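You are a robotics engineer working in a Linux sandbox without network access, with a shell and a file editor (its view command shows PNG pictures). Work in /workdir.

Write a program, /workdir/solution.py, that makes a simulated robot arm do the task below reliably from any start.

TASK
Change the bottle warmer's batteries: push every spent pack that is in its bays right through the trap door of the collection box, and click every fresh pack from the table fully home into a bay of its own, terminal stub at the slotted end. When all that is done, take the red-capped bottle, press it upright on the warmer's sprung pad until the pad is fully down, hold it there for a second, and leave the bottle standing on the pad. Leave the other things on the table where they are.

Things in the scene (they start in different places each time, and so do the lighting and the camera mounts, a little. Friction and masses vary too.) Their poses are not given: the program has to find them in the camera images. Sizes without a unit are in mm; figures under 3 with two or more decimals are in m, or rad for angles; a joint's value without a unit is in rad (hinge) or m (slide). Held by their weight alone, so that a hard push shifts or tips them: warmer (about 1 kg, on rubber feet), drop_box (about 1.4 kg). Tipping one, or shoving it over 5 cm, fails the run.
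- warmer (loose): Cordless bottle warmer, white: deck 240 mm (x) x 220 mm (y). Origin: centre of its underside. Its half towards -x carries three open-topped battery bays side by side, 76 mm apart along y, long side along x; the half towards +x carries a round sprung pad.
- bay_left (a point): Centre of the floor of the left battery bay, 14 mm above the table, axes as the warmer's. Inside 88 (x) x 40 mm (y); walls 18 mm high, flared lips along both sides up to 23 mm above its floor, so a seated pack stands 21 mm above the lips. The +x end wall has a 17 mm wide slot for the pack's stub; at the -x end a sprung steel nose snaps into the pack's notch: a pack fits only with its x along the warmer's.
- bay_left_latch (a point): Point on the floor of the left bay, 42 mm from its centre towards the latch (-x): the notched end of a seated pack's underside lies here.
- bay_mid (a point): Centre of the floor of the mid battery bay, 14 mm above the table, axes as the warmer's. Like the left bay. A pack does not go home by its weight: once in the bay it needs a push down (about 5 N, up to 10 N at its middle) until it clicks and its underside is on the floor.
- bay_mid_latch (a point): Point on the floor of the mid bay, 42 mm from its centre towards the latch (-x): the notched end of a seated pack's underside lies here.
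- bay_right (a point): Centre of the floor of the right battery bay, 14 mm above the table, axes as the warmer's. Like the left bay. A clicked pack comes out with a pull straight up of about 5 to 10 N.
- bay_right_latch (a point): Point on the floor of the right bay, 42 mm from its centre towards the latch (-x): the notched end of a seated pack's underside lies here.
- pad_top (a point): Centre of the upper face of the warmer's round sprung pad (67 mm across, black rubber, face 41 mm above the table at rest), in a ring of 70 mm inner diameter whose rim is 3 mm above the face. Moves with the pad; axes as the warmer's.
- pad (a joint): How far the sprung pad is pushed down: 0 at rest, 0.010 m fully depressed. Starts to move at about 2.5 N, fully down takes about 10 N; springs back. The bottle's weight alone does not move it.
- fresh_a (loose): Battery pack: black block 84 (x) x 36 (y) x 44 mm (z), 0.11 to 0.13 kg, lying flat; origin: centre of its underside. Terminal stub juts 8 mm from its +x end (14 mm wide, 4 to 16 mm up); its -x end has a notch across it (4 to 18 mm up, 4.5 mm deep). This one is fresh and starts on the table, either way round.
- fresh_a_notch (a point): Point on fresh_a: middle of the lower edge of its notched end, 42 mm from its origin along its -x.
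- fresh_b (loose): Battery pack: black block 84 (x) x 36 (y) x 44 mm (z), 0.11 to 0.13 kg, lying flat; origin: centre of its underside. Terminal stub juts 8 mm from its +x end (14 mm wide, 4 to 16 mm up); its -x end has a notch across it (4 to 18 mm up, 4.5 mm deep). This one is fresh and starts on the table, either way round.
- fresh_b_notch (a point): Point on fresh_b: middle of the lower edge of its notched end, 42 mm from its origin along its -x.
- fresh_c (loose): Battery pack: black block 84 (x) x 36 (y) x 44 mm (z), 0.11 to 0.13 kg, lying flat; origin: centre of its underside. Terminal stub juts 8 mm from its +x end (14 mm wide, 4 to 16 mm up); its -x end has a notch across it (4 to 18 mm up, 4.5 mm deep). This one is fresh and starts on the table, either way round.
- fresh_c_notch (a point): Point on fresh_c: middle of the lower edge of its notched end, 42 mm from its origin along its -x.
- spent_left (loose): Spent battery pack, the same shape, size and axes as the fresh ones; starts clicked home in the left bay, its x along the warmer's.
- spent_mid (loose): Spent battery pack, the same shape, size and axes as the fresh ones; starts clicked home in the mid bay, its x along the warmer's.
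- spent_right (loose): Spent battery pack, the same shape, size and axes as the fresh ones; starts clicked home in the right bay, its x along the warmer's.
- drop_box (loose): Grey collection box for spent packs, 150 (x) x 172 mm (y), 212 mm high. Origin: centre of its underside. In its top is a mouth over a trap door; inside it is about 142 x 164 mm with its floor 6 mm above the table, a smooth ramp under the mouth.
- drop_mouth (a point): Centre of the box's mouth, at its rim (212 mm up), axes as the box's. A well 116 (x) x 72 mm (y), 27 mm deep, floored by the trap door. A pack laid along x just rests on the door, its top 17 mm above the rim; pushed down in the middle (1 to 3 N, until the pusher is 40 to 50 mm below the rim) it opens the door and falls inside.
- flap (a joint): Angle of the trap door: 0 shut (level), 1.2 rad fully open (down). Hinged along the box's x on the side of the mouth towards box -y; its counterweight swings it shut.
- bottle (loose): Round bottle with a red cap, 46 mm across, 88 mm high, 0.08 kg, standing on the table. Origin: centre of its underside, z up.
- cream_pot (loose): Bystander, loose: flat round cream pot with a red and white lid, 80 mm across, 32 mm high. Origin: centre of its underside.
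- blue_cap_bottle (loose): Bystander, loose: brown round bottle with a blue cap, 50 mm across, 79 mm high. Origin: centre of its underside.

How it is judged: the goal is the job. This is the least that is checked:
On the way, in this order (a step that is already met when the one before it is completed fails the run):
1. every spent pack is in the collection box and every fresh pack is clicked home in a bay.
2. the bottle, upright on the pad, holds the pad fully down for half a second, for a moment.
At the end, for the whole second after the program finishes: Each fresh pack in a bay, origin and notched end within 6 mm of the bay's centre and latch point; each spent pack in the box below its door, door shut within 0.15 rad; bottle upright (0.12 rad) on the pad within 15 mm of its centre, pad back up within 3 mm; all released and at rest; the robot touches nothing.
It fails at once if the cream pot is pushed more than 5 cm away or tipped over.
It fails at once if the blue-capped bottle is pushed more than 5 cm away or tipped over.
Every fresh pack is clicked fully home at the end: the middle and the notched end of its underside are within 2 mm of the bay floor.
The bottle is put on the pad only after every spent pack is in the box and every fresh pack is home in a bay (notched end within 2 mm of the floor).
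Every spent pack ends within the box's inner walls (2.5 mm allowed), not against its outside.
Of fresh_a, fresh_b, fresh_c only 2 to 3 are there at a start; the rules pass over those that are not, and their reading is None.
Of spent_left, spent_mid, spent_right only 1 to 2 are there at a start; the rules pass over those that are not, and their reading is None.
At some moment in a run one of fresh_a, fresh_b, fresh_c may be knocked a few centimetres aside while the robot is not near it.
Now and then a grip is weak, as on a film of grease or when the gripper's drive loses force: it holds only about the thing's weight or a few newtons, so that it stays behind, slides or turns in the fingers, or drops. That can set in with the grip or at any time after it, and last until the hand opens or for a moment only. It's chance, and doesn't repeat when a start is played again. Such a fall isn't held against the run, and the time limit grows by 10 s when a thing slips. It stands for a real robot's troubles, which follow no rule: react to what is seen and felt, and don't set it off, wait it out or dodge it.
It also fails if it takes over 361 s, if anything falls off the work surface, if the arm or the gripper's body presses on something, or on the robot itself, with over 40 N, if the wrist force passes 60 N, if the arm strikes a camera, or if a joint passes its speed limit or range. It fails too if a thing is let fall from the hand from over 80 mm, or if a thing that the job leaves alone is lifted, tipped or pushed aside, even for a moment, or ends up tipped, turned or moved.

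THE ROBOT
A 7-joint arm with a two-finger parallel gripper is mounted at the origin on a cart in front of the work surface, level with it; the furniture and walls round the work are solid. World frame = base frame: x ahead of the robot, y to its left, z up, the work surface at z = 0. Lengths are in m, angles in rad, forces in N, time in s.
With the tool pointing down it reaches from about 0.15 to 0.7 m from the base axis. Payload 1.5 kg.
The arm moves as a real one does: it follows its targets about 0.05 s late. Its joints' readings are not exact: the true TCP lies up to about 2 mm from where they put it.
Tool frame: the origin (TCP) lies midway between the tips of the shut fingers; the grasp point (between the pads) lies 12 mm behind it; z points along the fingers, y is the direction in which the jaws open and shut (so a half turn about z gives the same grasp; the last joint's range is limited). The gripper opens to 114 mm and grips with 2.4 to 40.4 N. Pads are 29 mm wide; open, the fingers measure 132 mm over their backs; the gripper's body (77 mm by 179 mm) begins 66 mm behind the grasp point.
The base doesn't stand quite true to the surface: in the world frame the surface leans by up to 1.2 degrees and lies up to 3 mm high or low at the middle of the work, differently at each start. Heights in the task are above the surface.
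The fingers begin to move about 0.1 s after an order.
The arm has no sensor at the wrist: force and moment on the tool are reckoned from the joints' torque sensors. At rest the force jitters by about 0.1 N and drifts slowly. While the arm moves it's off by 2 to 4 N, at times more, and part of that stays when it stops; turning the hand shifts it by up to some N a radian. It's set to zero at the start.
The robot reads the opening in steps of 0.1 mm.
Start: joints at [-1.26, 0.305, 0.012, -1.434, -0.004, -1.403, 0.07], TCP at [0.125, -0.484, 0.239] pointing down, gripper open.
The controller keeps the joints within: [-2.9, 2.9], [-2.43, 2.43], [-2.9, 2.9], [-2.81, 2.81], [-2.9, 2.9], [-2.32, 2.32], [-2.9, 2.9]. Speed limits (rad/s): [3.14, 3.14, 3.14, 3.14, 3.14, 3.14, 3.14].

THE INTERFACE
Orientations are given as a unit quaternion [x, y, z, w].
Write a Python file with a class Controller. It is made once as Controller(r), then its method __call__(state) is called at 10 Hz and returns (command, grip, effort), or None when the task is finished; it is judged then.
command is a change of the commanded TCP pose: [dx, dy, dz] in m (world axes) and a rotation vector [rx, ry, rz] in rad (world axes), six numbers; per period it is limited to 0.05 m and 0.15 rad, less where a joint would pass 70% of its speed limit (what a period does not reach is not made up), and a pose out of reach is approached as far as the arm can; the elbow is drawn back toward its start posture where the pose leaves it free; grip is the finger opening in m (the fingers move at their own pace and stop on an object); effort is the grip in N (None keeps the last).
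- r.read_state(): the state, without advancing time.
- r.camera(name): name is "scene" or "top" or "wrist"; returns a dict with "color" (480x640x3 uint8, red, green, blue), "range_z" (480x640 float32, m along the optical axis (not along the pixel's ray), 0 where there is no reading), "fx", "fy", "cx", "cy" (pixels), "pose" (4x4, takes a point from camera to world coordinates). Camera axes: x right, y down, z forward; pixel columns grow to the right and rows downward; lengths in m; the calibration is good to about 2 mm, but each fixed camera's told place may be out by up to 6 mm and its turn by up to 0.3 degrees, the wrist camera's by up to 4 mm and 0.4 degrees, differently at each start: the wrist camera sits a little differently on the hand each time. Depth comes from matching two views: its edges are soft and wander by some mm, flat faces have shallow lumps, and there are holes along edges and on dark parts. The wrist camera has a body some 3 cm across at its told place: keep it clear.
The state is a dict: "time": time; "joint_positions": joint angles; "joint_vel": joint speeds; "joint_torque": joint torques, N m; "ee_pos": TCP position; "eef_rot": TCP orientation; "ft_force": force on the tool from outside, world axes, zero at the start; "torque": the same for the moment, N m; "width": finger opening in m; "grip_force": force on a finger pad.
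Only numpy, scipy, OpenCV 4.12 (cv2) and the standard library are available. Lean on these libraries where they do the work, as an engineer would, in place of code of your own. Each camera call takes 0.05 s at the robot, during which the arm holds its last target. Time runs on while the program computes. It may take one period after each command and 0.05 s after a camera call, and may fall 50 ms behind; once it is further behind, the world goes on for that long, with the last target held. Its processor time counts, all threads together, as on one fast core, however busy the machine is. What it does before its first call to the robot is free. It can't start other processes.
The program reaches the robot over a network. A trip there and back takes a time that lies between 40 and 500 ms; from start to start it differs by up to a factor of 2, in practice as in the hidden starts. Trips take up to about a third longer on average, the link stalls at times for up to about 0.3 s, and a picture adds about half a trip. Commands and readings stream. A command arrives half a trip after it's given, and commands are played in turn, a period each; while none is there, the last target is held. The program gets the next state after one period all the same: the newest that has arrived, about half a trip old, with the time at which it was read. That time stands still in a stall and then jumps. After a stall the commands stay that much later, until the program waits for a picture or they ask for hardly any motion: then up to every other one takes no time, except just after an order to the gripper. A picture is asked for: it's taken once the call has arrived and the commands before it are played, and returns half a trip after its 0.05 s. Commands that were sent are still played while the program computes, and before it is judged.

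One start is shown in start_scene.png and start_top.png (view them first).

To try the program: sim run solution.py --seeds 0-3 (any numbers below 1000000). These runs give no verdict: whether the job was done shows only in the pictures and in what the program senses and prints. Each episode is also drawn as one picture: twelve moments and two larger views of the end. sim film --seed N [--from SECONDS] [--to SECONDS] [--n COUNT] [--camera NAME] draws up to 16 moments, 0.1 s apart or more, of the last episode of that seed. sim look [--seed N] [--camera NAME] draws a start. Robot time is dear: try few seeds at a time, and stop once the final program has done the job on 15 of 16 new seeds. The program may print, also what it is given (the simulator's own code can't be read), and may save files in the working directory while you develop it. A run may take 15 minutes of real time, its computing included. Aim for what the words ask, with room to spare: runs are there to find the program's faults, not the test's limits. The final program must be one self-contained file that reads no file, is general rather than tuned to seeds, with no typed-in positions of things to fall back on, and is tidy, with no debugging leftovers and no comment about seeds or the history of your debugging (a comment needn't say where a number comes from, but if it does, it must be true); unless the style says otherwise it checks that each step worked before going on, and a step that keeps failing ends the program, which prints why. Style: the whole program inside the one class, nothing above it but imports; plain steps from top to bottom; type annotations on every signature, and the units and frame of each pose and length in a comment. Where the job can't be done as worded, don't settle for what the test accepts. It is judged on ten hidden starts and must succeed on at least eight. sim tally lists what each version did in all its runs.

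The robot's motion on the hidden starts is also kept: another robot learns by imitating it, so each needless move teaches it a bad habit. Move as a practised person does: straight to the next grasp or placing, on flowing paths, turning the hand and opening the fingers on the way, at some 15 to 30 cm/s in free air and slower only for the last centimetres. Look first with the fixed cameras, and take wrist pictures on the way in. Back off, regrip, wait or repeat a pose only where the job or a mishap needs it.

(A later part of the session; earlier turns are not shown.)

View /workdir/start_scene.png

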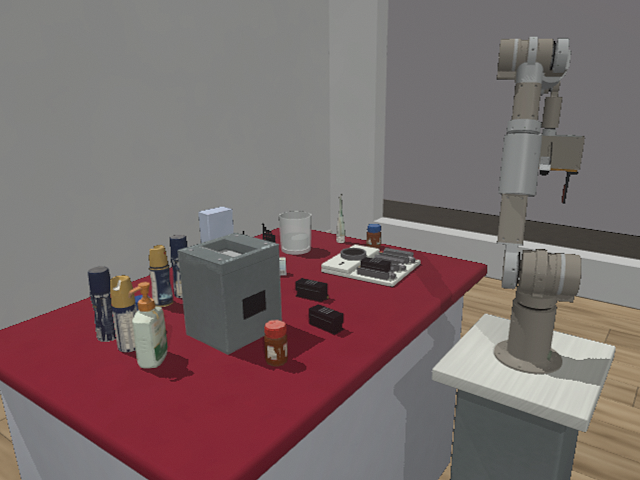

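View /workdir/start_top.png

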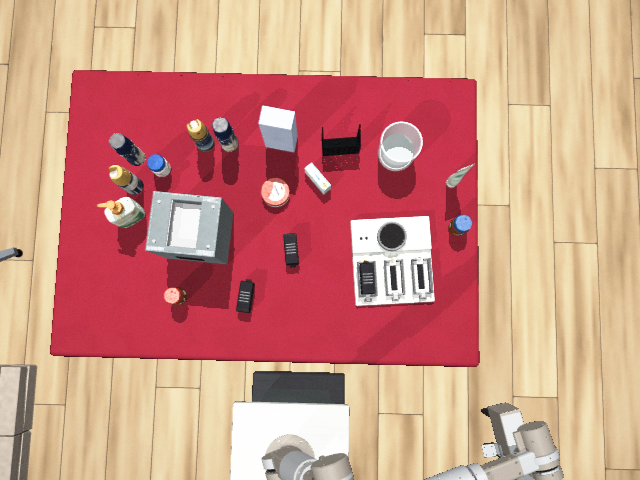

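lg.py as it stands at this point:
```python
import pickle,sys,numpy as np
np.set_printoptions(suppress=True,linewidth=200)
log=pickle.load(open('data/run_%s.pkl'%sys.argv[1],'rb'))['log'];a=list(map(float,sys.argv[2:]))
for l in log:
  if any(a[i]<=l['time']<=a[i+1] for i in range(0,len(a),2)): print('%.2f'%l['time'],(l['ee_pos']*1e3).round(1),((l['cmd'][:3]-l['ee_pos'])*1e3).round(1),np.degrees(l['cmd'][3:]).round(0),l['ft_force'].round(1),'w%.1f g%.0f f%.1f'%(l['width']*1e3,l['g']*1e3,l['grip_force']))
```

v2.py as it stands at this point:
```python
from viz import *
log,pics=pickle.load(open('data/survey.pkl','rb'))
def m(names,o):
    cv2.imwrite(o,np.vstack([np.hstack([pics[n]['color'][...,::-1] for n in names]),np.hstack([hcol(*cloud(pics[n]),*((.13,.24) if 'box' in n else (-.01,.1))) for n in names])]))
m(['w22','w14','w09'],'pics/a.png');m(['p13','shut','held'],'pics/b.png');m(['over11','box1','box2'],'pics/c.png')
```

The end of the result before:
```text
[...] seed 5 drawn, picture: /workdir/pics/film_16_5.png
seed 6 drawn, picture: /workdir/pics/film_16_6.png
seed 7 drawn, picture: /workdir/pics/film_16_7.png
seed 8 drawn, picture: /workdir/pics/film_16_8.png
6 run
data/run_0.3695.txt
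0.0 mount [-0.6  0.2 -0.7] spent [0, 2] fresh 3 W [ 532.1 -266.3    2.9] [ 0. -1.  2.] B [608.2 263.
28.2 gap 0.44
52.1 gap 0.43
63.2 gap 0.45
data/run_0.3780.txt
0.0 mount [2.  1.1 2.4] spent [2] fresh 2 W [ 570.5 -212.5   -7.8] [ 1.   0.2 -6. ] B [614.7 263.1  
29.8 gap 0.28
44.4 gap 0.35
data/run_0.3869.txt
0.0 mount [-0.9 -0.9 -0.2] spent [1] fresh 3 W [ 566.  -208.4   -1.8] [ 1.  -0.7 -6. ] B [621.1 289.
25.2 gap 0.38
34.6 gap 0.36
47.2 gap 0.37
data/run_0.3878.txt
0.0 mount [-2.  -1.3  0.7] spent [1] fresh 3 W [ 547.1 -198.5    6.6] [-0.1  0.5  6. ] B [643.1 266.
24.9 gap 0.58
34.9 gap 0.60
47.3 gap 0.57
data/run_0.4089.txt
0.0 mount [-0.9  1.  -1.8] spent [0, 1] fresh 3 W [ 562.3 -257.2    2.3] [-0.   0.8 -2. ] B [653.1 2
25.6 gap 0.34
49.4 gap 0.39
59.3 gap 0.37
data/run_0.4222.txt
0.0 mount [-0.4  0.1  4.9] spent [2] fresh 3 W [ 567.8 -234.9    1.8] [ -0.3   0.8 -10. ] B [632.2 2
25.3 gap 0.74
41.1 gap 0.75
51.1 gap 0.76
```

```bash
cd /workdir; cat > ends.py <<'E'
import cv2,sys,numpy as np
ims=[]
for f in sys.argv[1:]:
    im=cv2.imread(f)[675:]; im=np.hstack([cv2.resize(im[:,:600],(400,300)),cv2.resize(im[60:340,640:1070],(460,300))]);cv2.putText(im,f.split('_')[-1][:-4],(5,45),0,1,(0,255,0),2);ims.append(im)
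if len(ims)%2: ims.append(0*ims[0])
cv2.imwrite('pics/a.png',np.vstack([np.hstack(ims[i:i+2]) for i in range(0,len(ims),2)]))
E
python3 ends.py pics/film_16_*; grep -v settle data/run_0.4222.txt | cut -c1-150; grep -v settle data/run_0.3780.txt| cut -c1-150; grep -h press data/run_*.txt | cut -c1-130; grep -h settle data/run_*.txt | awk '$3>0' | tr '\n' ';'
```

View /workdir/pics/a.png

```text
0.0 mount [-0.4  0.1  4.9] spent [2] fresh 3 W [ 567.8 -234.9    1.8] [ -0.3   0.8 -10. ] B [632.2 268.7  -0.5] [-0.2  0.8 -6. ]
2.9 edges [ 578.6 -236.7    2.4] [-0.2  0.7 -9.6] 61
2.9 edges [ 571.1 -235.3    2.5] [-0.2  0.7 -9.3] 32
9.3 box [635.2 270.2   0.3] [-0.3  0.8 -5. ] 0.58
9.3 inhand [ 1.   0.  20.5] [179.9   0.  -90. ] exp [ 0.  -0.  21.9] [-180.    0.  -90.]
13.0 press short 4.2 Fz [-1, 0, 0, 0, 2, 0, 2, 3] Fxy [1.9 3.4] lat [ 1.7 -8.8]
13.7 press short 6.5 Fz [2, 2, 3, 0, -1, 0, 2] Fxy [1.7 4.8] lat [-2.3 -2.7]
15.0 box [635.2 270.2   0.3] [-0.3  0.8 -5. ] 0.76
15.0 door True 9916 [-1.2 -0.8 -0.1  0.6  1. ]
17.2 edges [437.3 150.4   2.5] [-0.2  0.8 -0.7] 35
17.2 pack True 0.1 [437.3 150.4   2.5] [-0.2  0.8 -0.7] True True True 0.92
21.9 edges [ 575.8 -236.7    2.1] [ -0.2   0.7 -10.2] 136
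21.9 edges [ 575.8 -236.7    2.1] [ -0.2   0.7 -10.2] 136
21.9 inhand [ 0.8  0.  20.8] [179.9   0.  -90. ] exp [ 0.3 -0.  21.9] [180.   0. -90.]
24.4 press short 4.6 Fz [0, -1, -1, -1, 0, 0, 2, 1, 1, 0, -1] Fxy [3.1 3. ] lat [ 0.2 -0.1]
25.3 gap 0.74
27.4 edges [456.5   0.    2.8] [-0.2  0.8 -5.1] 31
27.4 pack True 0.1 [456.5   0.    2.8] [  0.2  -0.8 174.9] True True True 0.96
31.5 edges [455.1   0.2   2.9] [-0.2  0.8 -4.7] 31
31.5 pack True 0.1 [455.1   0.2   2.9] [  0.2  -0.8 175.3] True True True 0.93
37.4 edges [ 574.8 -237.     2.1] [ -0.4   0.9 -10.3] 75
37.4 edges [ 574.8 -237.     2.1] [ -0.4   0.9 -10.3] 75
37.4 inhand [ 0.6  0.  21.2] [-179.8    0.    90. ] exp [-0.1 -0.  22.2] [180.   0.  90.]
40.2 press short 4.6 Fz [1, -1, -1, -1, -1, -2, 0, 1, 0, 0, -1] Fxy [7.4 3.6] lat [1.3 1.4]
41.1 gap 0.75
43.5 edges [586.7  28.7   1.5] [-0.2  1.   4.7] 34
43.5 pack True 0.1 [586.7  28.7   1.5] [-0.2  1.   4.7] True True True 0.96
47.7 edges [ 575.  -236.5    2.2] [ -0.3   0.9 -10.3] 72
47.7 edges [ 575.  -236.5    2.2] [ -0.3   0.9 -10.3] 72
47.7 inhand [ 0.3  0.  20.6] [-180.    0.   90.] exp [-0.  -0.  21.5] [180.   0.  90.]
50.2 press short 4.6 Fz [-1, -1, -1, 1, -1, -1, 1, 1, 0, 0, -1] Fxy [6.9 3.3] lat [ 0.2 -0.1]
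51.1 gap 0.76
54.8 bottle True 0.1 [426.3 308.8   2.9] [-0.4  0.9  0. ] True True 0.88
60.8 edges [ 574.9 -236.6    2.7] [ -0.4   0.9 -11. ] 13
60.8 edges [ 574.9 -237.1    2.7] [ -0.4   0.9 -10.5] 12
60.8 inhand [-0.9  0.  52.7] [178.6   0.   90. ] exp [ 1.1  0.  53.2] [-179.9    0.    90. ]
62.9 press short 10.4 Fz [0, 0, 0, 4, 5, 7, 7, 9, 14] Fxy [5.7 4. ] lat [0.4 0.1]
66.7 bottle True 0.05 [ 638.8 -243.7   43.9] [-0.2  0.9 -0. ] True True 0.64
0.0 mount [2.  1.1 2.4] spent [2] fresh 2 W [ 570.5 -212.5   -7.8] [ 1.   0.2 -6. ] B [614.7 263.1   0.2] [  0.9   0.3 -10. ]
3.0 edges [ 571.3 -214.3   -3.7] [ 1.   0.3 -5. ] 60
3.0 edges [ 571.3 -214.3   -3.7] [ 1.   0.3 -5. ] 60
9.0 box [610.2 264.6   4.7] [ 0.8  0.4 -8. ] 0.59
9.0 inhand [-0.1  0.  21.5] [180.   0. -90.] exp [ 0.1 -0.  21.8] [180.   0. -90.]
12.8 press short 8.6 Fz [0, 0, 0, -1, 1, 2, 6, 5] Fxy [2.6 3. ] lat [ 0.9 -9.3]
13.6 press short 8.6 Fz [5, 1, -1, -1, 1, 0, 1, 1] Fxy [3.2 2.3] lat [-0.9 -3.4]
14.9 box [610.2 264.6   4.6] [ 0.8  0.4 -8. ] 0.71
14.9 door True 10375 [-1.1 -0.7  0.   0.7  1.1]
18.7 edges [436.8 154.2   2.8] [ 1.  -0.1 13.8] 26
18.7 pack True 0.1 [436.8 154.2   2.8] [  -1.     0.1 -166.2] True True True 0.96
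25.6 edges [ 567.6 -212.1   -3.7] [ 1.   0.4 -6.3] 123
25.6 edges [ 567.6 -212.1   -3.7] [ 1.   0.4 -6.3] 123
25.6 inhand [ 0.4  0.  21.3] [179.9   0.  -90. ] exp [ 0.1  0.  21.2] [-180.    0.  -90.]
28.8 press short 3.4 Fz [-2, -1, 1, -2, -2, 0, 0, -2, 0, 0, 0, 0, -1] Fxy [4.6 1.7] lat [ 0.3 -0.1]
29.8 gap 0.28
31.8 edges [576.2  21.2   0.4] [  0.8   0.6 -17.5] 24
31.8 pack True 0.1 [576.2  21.2   0.4] [  0.8   0.6 -17.5] True True True 0.95
35.6 edges [573.2  15.6   0.3] [  0.8   0.6 -17.8] 27
35.6 pack True 0.1 [573.2  15.6   0.3] [  0.8   0.6 -17.8] True True True 0.92
40.1 edges [ 567.9 -212.3   -3.7] [ 1.   0.4 -6.3] 137
40.1 edges [ 567.9 -212.2   -3.7] [ 1.   0.4 -6.3] 136
40.1 inhand [ 0.2  0.  21.9] [-179.9    0.   -90. ] exp [ 0.4 -0.  22. ] [-180.    0.  -90.]
43.4 press short 3.4 Fz [-2, -1, 1, -1, -1, 0, -1, 0, 1, 0, -1, 0, -2] Fxy [4.8 1.4] lat [ 0.5 -0.1]
44.4 gap 0.35
47.9 bottle True 0.1 [430.9 296.3   5.3] [0.8 0.2 0. ] True True 0.89
53.9 edges [ 568.  -211.3   -3.2] [ 1.   0.3 -6. ] 70
53.9 edges [ 568.  -211.3   -3.2] [ 1.   0.3 -6. ] 70
53.9 inhand [-2.5  0.  54.2] [178.6   0.   90. ] exp [ 0.3 -0.  53.3] [180.   0. -90.]
56.5 press short 9.1 Fz [-2, -1, 0, 0, 1, -1, 3, 4, 4, 7, 7, 8, 10] Fxy [2.2 2.3] lat [-1.3 -0.7]
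60.6 bottle True 0.05 [ 631.5 -220.    38. ] [1.  0.2 0. ] True True 0.65
12.8 press short 6.2 Fz [-2, -2, -2, 0, -1, -2, 1, 1] Fxy [1.5 2.4] lat [ 0.6 -6.1]
13.6 press short 3.5 Fz [2, 1, 1, 3, -2, -2, 3, 1] Fxy [1.2 4. ] lat [0.2 1.7]
27.3 press short 3.8 Fz [-2, -3, -2, -2, -4, -2, -3, -2, -1, -2, -3, -2] Fxy [2.5 2.9] lat [ 0.8 -0.1]
37.8 press short 5.8 Fz [-1, -1, -1, -1, -2, 0, 2, 1] Fxy [2.  2.8] lat [ 0.5 -6.9]
38.6 press short 3.2 Fz [0, -1, 1, -1, -1, 0, 1, -1] Fxy [2.8 2.8] lat [ 0.3 -1.8]
51.2 press short 3.6 Fz [-2, -2, -1, -2, -3, -2, -2, -1, -2, -1, -2, -1] Fxy [1.3 1.7] lat [0.4 0. ]
62.4 press short 3.9 Fz [-2, -3, -2, -4, -2, -1, -4, -1, 1, -1, -3, -3] Fxy [3.  2.1] lat [-0.2  0.2]
75.7 press short 9.4 Fz [-2, 0, -2, 0, 1, 3, 5, 6, 8, 13] Fxy [3.7 1.9] lat [-0.5  0.6]
12.8 press short 8.6 Fz [0, 0, 0, -1, 1, 2, 6, 5] Fxy [2.6 3. ] lat [ 0.9 -9.3]
13.6 press short 8.6 Fz [5, 1, -1, -1, 1, 0, 1, 1] Fxy [3.2 2.3] lat [-0.9 -3.4]
28.8 press short 3.4 Fz [-2, -1, 1, -2, -2, 0, 0, -2, 0, 0, 0, 0, -1] Fxy [4.6 1.7] lat [ 0.3 -0.1]
43.4 press short 3.4 Fz [-2, -1, 1, -1, -1, 0, -1, 0, 1, 0, -1, 0, -2] Fxy [4.8 1.4] lat [ 0.5 -0.1]
56.5 press short 9.1 Fz [-2, -1, 0, 0, 1, -1, 3, 4, 4, 7, 7, 8, 10] Fxy [2.2 2.3] lat [-1.3 -0.7]
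12.6 press short 8.4 Fz [-1, -1, 0, 0, 0, 1, 4, 3] Fxy [1.3 2. ] lat [ 4.5 -9.4]
13.4 press short 7.3 Fz [5, 4, 1, 1, 1, 1, 2, 1] Fxy [1.6 4.5] lat [-0.9 -4.7]
24.3 press short 3.8 Fz [-2, -2, -1, -2, -2, -1, -1, 0, -1, -1, -2] Fxy [2.5 1.8] lat [0.8 0.3]
33.7 press short 3.7 Fz [0, 0, -1, -1, -2, -1, 1, 2, 0, -1, -2] Fxy [3.  1.6] lat [0.2 0.4]
46.0 press short 4.4 Fz [0, -2, -1, -1, 0, 0, 1, -1, -1, -2, -1, 0, -1, 0, -2, 0, 2, -1, 0, -2, -1, -2] Fxy [3.7 2.2] lat [-0.5  0
58.9 press short 9.2 Fz [-1, 0, 0, 1, 4, 5, 6, 7, 13] Fxy [6.1 2.1] lat [0.2 0.4]
13.1 press short 7.6 Fz [0, 1, 0, 0, 0, -1, 2, 3] Fxy [1.4 3.5] lat [ 1.8 -9.9]
13.9 press short 4.0 Fz [2, 2, 1, 0, 0, 6, 1, 2] Fxy [1.6 5.1] lat [-1.2 -1.7]
24.0 press short 4.2 Fz [0, 0, 0, -1, -1, -2, -2, 0, 0, 0, -1, -2] Fxy [3.  2.7] lat [ 0.2 -0. ]
33.9 press short 4.2 Fz [0, -1, -1, -1, 0, -1, -1, 1, 0, -2, -1, -2] Fxy [3.9 2.8] lat [0.4 0.5]
46.3 press short 4.2 Fz [-2, -1, -1, -1, -1, -1, -2, 1, 2, 0, -1, -2] Fxy [5.8 6.1] lat [ 0.7 -0.3]
58.9 press short 9.9 Fz [-1, 0, 1, 0, 3, 5, 6, 7, 11] Fxy [5.3 6.7] lat [ 0.1 -0.2]
13.1 press short 3.0 Fz [0, 2, 1, 0, -1, 1, 3, 2] Fxy [1.5 2.3] lat [  0.5 -10.2]
13.9 press short 6.4 Fz [1, -1, 0, 0, -1, 1, 3, 2] Fxy [2.  2.1] lat [2.2 0.4]
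24.7 press short 3.4 Fz [-2, -1, 0, -1, -3, -1, -1, 0, 0, 0, -2, -2] Fxy [2.7 2.7] lat [ 0.2 -0.3]
35.2 press short 7.0 Fz [0, 0, -1, 1, -2, 1, 4, 3] Fxy [1.4 2.3] lat [ 0.9 -9.6]
36.0 press short 4.8 Fz [3, 1, -1, 0, -1, 0, 1, 2] Fxy [1.6 2.5] lat [-1.3 -2. ]
48.5 press short 3.4 Fz [-3, -1, -1, -1, -1, -1, 0, -2, 0, 0, -1, -1] Fxy [3.3 5.1] lat [0.5 0.5]
58.4 press short 3.5 Fz [-1, -2, -1, -2, -1, 0, -1, 0, 1, 0, -1, -1] Fxy [4.  5.1] lat [ 0.4 -0.3]
71.0 press short 9.0 Fz [-1, 1, 1, 0, 3, 5, 5, 7, 11] Fxy [5.2 4.5] lat [ 0.1 -0.8]
13.0 press short 4.2 Fz [-1, 0, 0, 0, 2, 0, 2, 3] Fxy [1.9 3.4] lat [ 1.7 -8.8]
13.7 press short 6.5 Fz [2, 2, 3, 0, -1, 0, 2] Fxy [1.7 4.8] lat [-2.3 -2.7]
24.4 press short 4.6 Fz [0, -1, -1, -1, 0, 0, 2, 1, 1, 0, -1] Fxy [3.1 3. ] lat [ 0.2 -0.1]
40.2 press short 4.6 Fz [1, -1, -1, -1, -1, -2, 0, 1, 0, 0, -1] Fxy [7.4 3.6] lat [1.3 1.4]
50.2 press short 4.6 Fz [-1, -1, -1, 1, -1, -1, 1, 1, 0, 0, -1] Fxy [6.9 3.3] lat [ 0.2 -0.1]
62.9 press short 10.4 Fz [0, 0, 0, 4, 5, 7, 7, 9, 14] Fxy [5.7 4. ] lat [0.4 0.1]
3.4 settle 1 [-3.6 -2.9  2.1];25.0 settle 3 [0. 0. 0.];48.9 settle 3 [0. 0. 0.];60.0 settle 6 [ 0.9 -0.4 -0.5];73.8 settle 2 [0. 0. 0.];3.6 settle 1 [-2.9 -3.4  2. ];26.4 settle 3 [0. 0. 0.];41.0 settle 5 [0. 0. 0.];54.4 settle 1 [0. 0. 0.];3.7 settle 2 [-3.6 -2.1  0.3];22.1 settle 8 [0. 0. 0.];31.5 settle 3 [0. 0. 0.];42.7 settle 3 [0. 0. 0.];4.1 settle 6 [-1.8 -2.   2.1];44.0 settle 2 [0. 0. 0.];4.0 settle 6 [-1.  -1.   4.1];46.2 settle 6 [0. 0. 0.];3.9 settle 6 [-1.4 -0.3  0.2];38.0 settle 2 [0. 0. 0.];
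```

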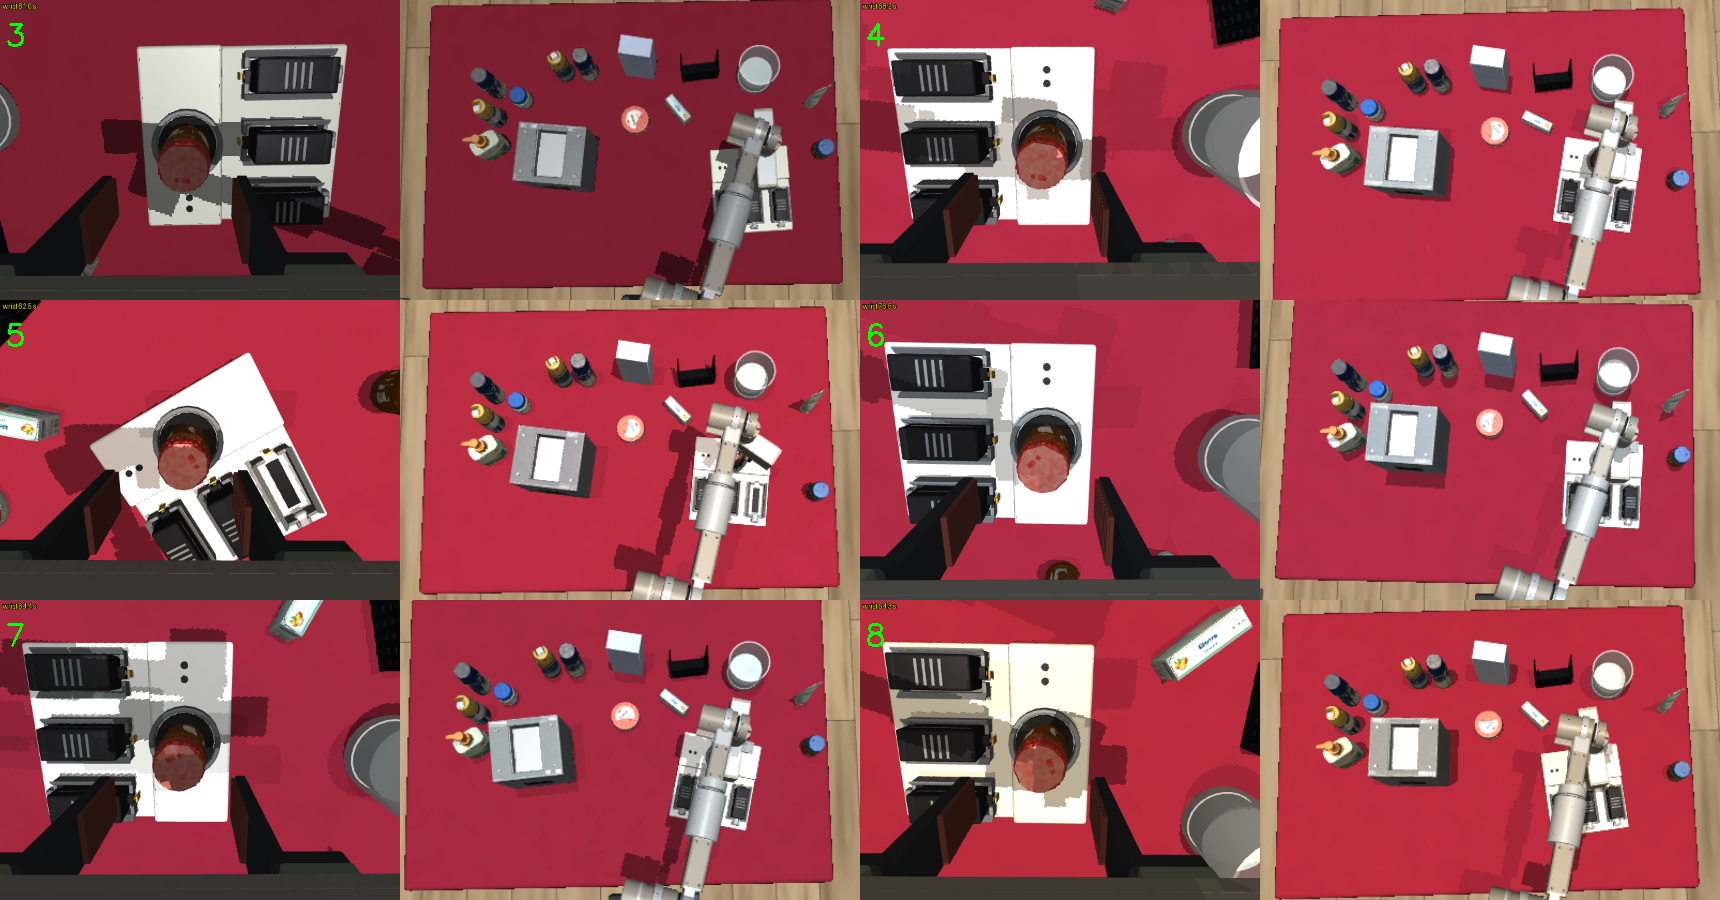

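```bash
cd /workdir; python3 lg.py 0.4222 36.8 41; python3 - <<'E'
import pickle,glob,numpy as np
np.set_printoptions(suppress=True,linewidth=200)
for f in sorted(glob.glob('data/run_*.pkl')):
    log=pickle.load(open(f,'rb'))['log']
    for t in [float(l.split()[0]) for l in open(f[:-3]+'txt') if ' gap ' in l]:
        L=[l for l in log if t-3<l['time']<t];z0=min(l['ee_pos'][2] for l in L)
        print(f[9:15],[((min(L,key=lambda l:abs(l['ee_pos'][2]-z0-h))['ee_pos']-L[-1]['cmd'][:3])[:2]*1e3).round(1).tolist() for h in(.032,.025,.019,.014,.009,0)], 'Fmax %.0f'%max(l['ft_force'][2] for l in L))
E
```

```text
36.87 [ 514.6 -200.8  135.8] [ 10.  -19.3   1.5] [-0.  1. 74.] [ 3.   1.8 -2.5] w83.8 g0 f30.0
36.98 [ 517.7 -211.   138. ] [  8.4 -13.8   0.3] [-0.  1. 78.] [ 5.2  2.6 -1.6] w83.8 g0 f30.0
37.08 [ 520.5 -219.7  139.9] [ 6.4 -7.4 -1.1] [-0.  1. 79.] [ 4.4  2.2 -2.1] w83.8 g0 f30.0
37.17 [ 523.2 -226.3  141.2] [ 3.9 -1.4 -2.3] [-0.  1. 80.] [ 4.5  3.2 -1.6] w83.8 g0 f30.0
37.27 [ 525.3 -229.7  142.1] [ 1.8  2.  -3.2] [-0.  1. 80.] [ 3.9  2.8 -0.5] w83.8 g0 f30.0
37.38 [ 526.  -230.6  142.4] [ 1.   2.9 -3.4] [-0.  1. 80.] [ 5.7  2.8 -2.9] w83.8 g0 f30.0
37.76 [ 526.1 -228.8  139.3] [ 1.   1.1 -0.4] [-0.  1. 80.] [ 4.6  1.9 -2.2] w83.8 g0 f30.0
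37.86 [ 526.5 -228.   139.1] [ 0.5  0.3 -0.1] [-0.  1. 80.] [ 4.4  1.1 -2.4] w83.8 g0 f30.0
37.96 [ 526.9 -227.5  139. ] [ 0.1 -0.2 -0.4] [-0.  1. 80.] [ 4.2  0.8 -2.2] w83.8 g0 f30.0
38.06 [ 527.  -227.6  138.9] [-0.  -0.2 -4.3] [-0.  1. 80.] [ 4.   1.1 -1.9] w83.8 g0 f30.0
38.16 [ 527.1 -227.6  138.7] [ -0.3  -0.3 -13.8] [-0.  1. 80.] [ 4.2  0.6 -1.5] w83.8 g0 f30.0
38.26 [ 527.1 -227.9  137.1] [ -0.6  -0.3 -23.9] [-0.  1. 80.] [ 4.3  1.6 -0.4] w83.8 g0 f30.0
38.36 [ 530.1 -229.3  130.9] [ -3.8   1.  -29. ] [-0.  1. 80.] [ 4.4  2.  -0.4] w83.8 g0 f30.0
38.46 [ 528.4 -228.6  119. ] [ -2.3   0.2 -26.1] [-0.  1. 80.] [ 4.7  3.2 -1.1] w83.8 g0 f30.0
38.56 [ 526.  -228.3  106.4] [  0.1  -0.1 -21.2] [-0.  1. 80.] [ 4.3  3.  -0.6] w83.8 g0 f30.0
38.65 [ 526.9 -228.6   96.8] [ -0.8   0.2 -19. ] [-0.  1. 80.] [ 4.7  1.1 -1.8] w83.8 g0 f30.0
38.76 [ 527.2 -228.6   87.8] [ -1.    0.2 -16.1] [-0.  1. 80.] [ 4.7  3.6 -1.5] w83.8 g0 f30.0
38.86 [ 526.8 -228.6   80.5] [ -0.7   0.2 -11.2] [-0.  1. 80.] [ 3.9  2.1 -1.7] w83.8 g0 f30.0
38.96 [ 526.5 -228.4   73.9] [-0.4 -0.  -4.8] [-0.  1. 80.] [ 4.8  2.3 -1.3] w83.8 g0 f30.0
39.06 [ 526.5 -227.5   69.9] [-0.4 -0.9 -4. ] [-0.  1. 80.] [5.7 3.  0.5] w83.8 g0 f30.0
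39.16 [ 527.3 -226.1   68.8] [-1.2 -2.3 -6.2] [-0.  1. 80.] [ 5.   3.4 -0.7] w83.8 g0 f30.0
39.26 [ 527.7 -226.2   67.4] [-1.6 -2.2 -7.9] [-0.  1. 80.] [ 4.4  1.7 -1. ] w83.8 g0 f30.0
39.36 [ 527.5 -227.    64.1] [-1.3 -1.4 -7.8] [-0.  1. 80.] [ 3.8  2.2 -0.7] w83.8 g0 f30.0
39.46 [ 526.6 -228.3   60.7] [-0.5 -0.1 -7.7] [-0.  1. 80.] [ 4.7  3.6 -1.2] w83.8 g0 f30.0
39.56 [ 525.8 -229.5   57.5] [ 0.3  1.1 -7.6] [-0.  1. 80.] [ 4.7  1.8 -1.7] w83.8 g0 f30.0
39.66 [ 527.1 -229.3   54.8] [-1.   0.9 -8. ] [-0.  1. 80.] [ 5.2  2.4 -0.3] w83.8 g0 f30.0
39.76 [ 528.6 -229.1   52.2] [-2.5  0.7 -8. ] [-0.  1. 80.] [5.3 1.5 0.8] w83.8 g0 f30.0
39.86 [ 528.7 -228.1   48.6] [-2.5 -0.3 -7.6] [-0.  1. 80.] [ 7.4  2.4 -0.4] w83.8 g0 f30.0
39.96 [ 528.4 -227.    45.4] [-2.3 -1.4 -7.6] [-0.  1. 80.] [ 6.8  0.5 -0.4] w83.8 g0 f30.0
40.05 [ 527.1 -226.8   42.3] [-0.9 -1.6 -7.2] [-0.  1. 80.] [ 6.8  1.5 -1.1] w83.8 g0 f30.0
40.16 [ 525.3 -227.4   39.7] [ 0.9 -1.  -4.6] [-0.  1. 80.] [4.6 3.1 6.5] w83.8 g0 f30.0
40.26 [ 525.3 -227.5   39.5] [ 0.9 -1.  -4.5] [-0.  1. 80.] [ 3.5  3.9 14.6] w83.8 g0 f30.0
40.36 [ 525.3 -227.5   39.5] [ 0.9 -1.  -4.4] [-0.  1. 80.] [ 3.2  3.5 15.3] w83.8 g0 f30.0
40.46 [ 525.2 -227.4   39.5] [ 0.9 -1.  -3.8] [-0.  1. 80.] [ 3.3  2.9 14.3] w83.8 g0 f30.0
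40.56 [ 525.2 -227.4   39.5] [ 0.9 -1.  -0.6] [-0.  1. 80.] [ 3.9  2.5 14.2] w83.8 g0 f30.0
40.66 [ 525.2 -227.4   39.5] [ 0.9 -1.  -0. ] [-0.  1. 80.] [ 4.4  2.8 12.8] w83.8 g0 f30.0
40.75 [ 525.2 -227.4   39.5] [ 0.9 -1.  -0.1] [-0.  1. 80.] [4.9 2.1 8.8] w83.8 g102 f30.0
40.86 [ 525.2 -227.4   39.6] [ 0.9 -1.  -0.1] [-0.  1. 80.] [5.7 1.1 5.8] w83.8 g102 f30.0
40.96 [ 525.2 -227.4   39.6] [ 0.9 -1.  -0.1] [-0.  1. 80.] [6.5 1.7 4.3] w84.0 g102 f4.7
0.3695 [[0.2, 0.3], [0.8, -0.1], [0.5, 0.0], [2.1, -0.4], [2.6, 0.4], [-0.9, 0.4]] Fmax 11
0.3695 [[0.1, 0.3], [0.4, 0.0], [0.3, 0.1], [1.4, -0.3], [1.5, -0.3], [-0.8, 0.0]] Fmax 19
0.3695 [[-0.9, 0.7], [-0.6, 0.5], [-0.6, 0.5], [1.4, 0.2], [1.4, 0.5], [-2.0, 0.4]] Fmax 11
0.3780 [[0.1, -0.1], [0.4, -0.1], [0.1, -0.0], [2.2, -0.4], [2.2, -0.2], [-0.8, -0.2]] Fmax 19
0.3780 [[0.4, -0.1], [0.0, 0.1], [0.3, 0.1], [2.2, -0.4], [2.0, 0.0], [-1.8, -0.0]] Fmax 11
0.3869 [[0.1, 1.1], [0.8, 0.3], [0.3, 0.2], [2.0, -0.3], [2.2, -0.1], [-1.2, 0.6]] Fmax 17
0.3869 [[0.1, 0.6], [0.1, 0.3], [0.1, 0.3], [1.8, -0.2], [2.1, 0.1], [-2.0, 0.5]] Fmax 16
0.3869 [[-0.6, 0.6], [1.3, -0.2], [-0.0, 0.3], [2.3, -0.2], [1.9, 0.3], [-3.1, 0.9]] Fmax 12
0.3878 [[0.3, 0.0], [0.2, -0.0], [0.2, -0.1], [1.7, -0.1], [2.2, 1.8], [-1.3, 0.2]] Fmax 18
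0.3878 [[-0.1, 0.3], [0.1, 0.4], [0.1, 0.1], [2.4, 1.3], [2.2, 1.8], [-1.9, -0.5]] Fmax 15
0.3878 [[-0.3, 0.1], [0.7, 0.5], [1.8, 1.9], [2.0, 0.8], [2.0, 0.4], [-1.4, -0.1]] Fmax 12
0.4089 [[-0.2, 0.0], [0.0, -0.1], [0.0, -0.1], [1.7, -0.7], [2.3, 0.5], [-0.3, -0.6]] Fmax 14
0.4089 [[0.6, 1.3], [0.2, 0.3], [0.1, -0.0], [2.0, -0.5], [2.6, 0.8], [-1.2, 0.0]] Fmax 12
0.4089 [[0.3, -0.3], [0.1, -0.1], [0.1, -0.1], [2.4, -0.2], [2.4, 1.2], [-1.7, 0.3]] Fmax 11
0.4222 [[-0.2, 0.0], [0.2, -0.1], [0.1, -0.1], [2.0, -0.5], [2.0, -0.5], [-2.4, 0.4]] Fmax 17
0.4222 [[0.4, 0.9], [1.3, 1.4], [-0.3, -1.1], [2.5, -0.7], [2.5, 0.3], [-3.9, 1.2]] Fmax 15
0.4222 [[-0.2, 0.1], [0.2, -0.1], [0.1, -0.1], [1.0, -0.5], [2.6, 0.4], [-1.0, 0.5]] Fmax 14
```

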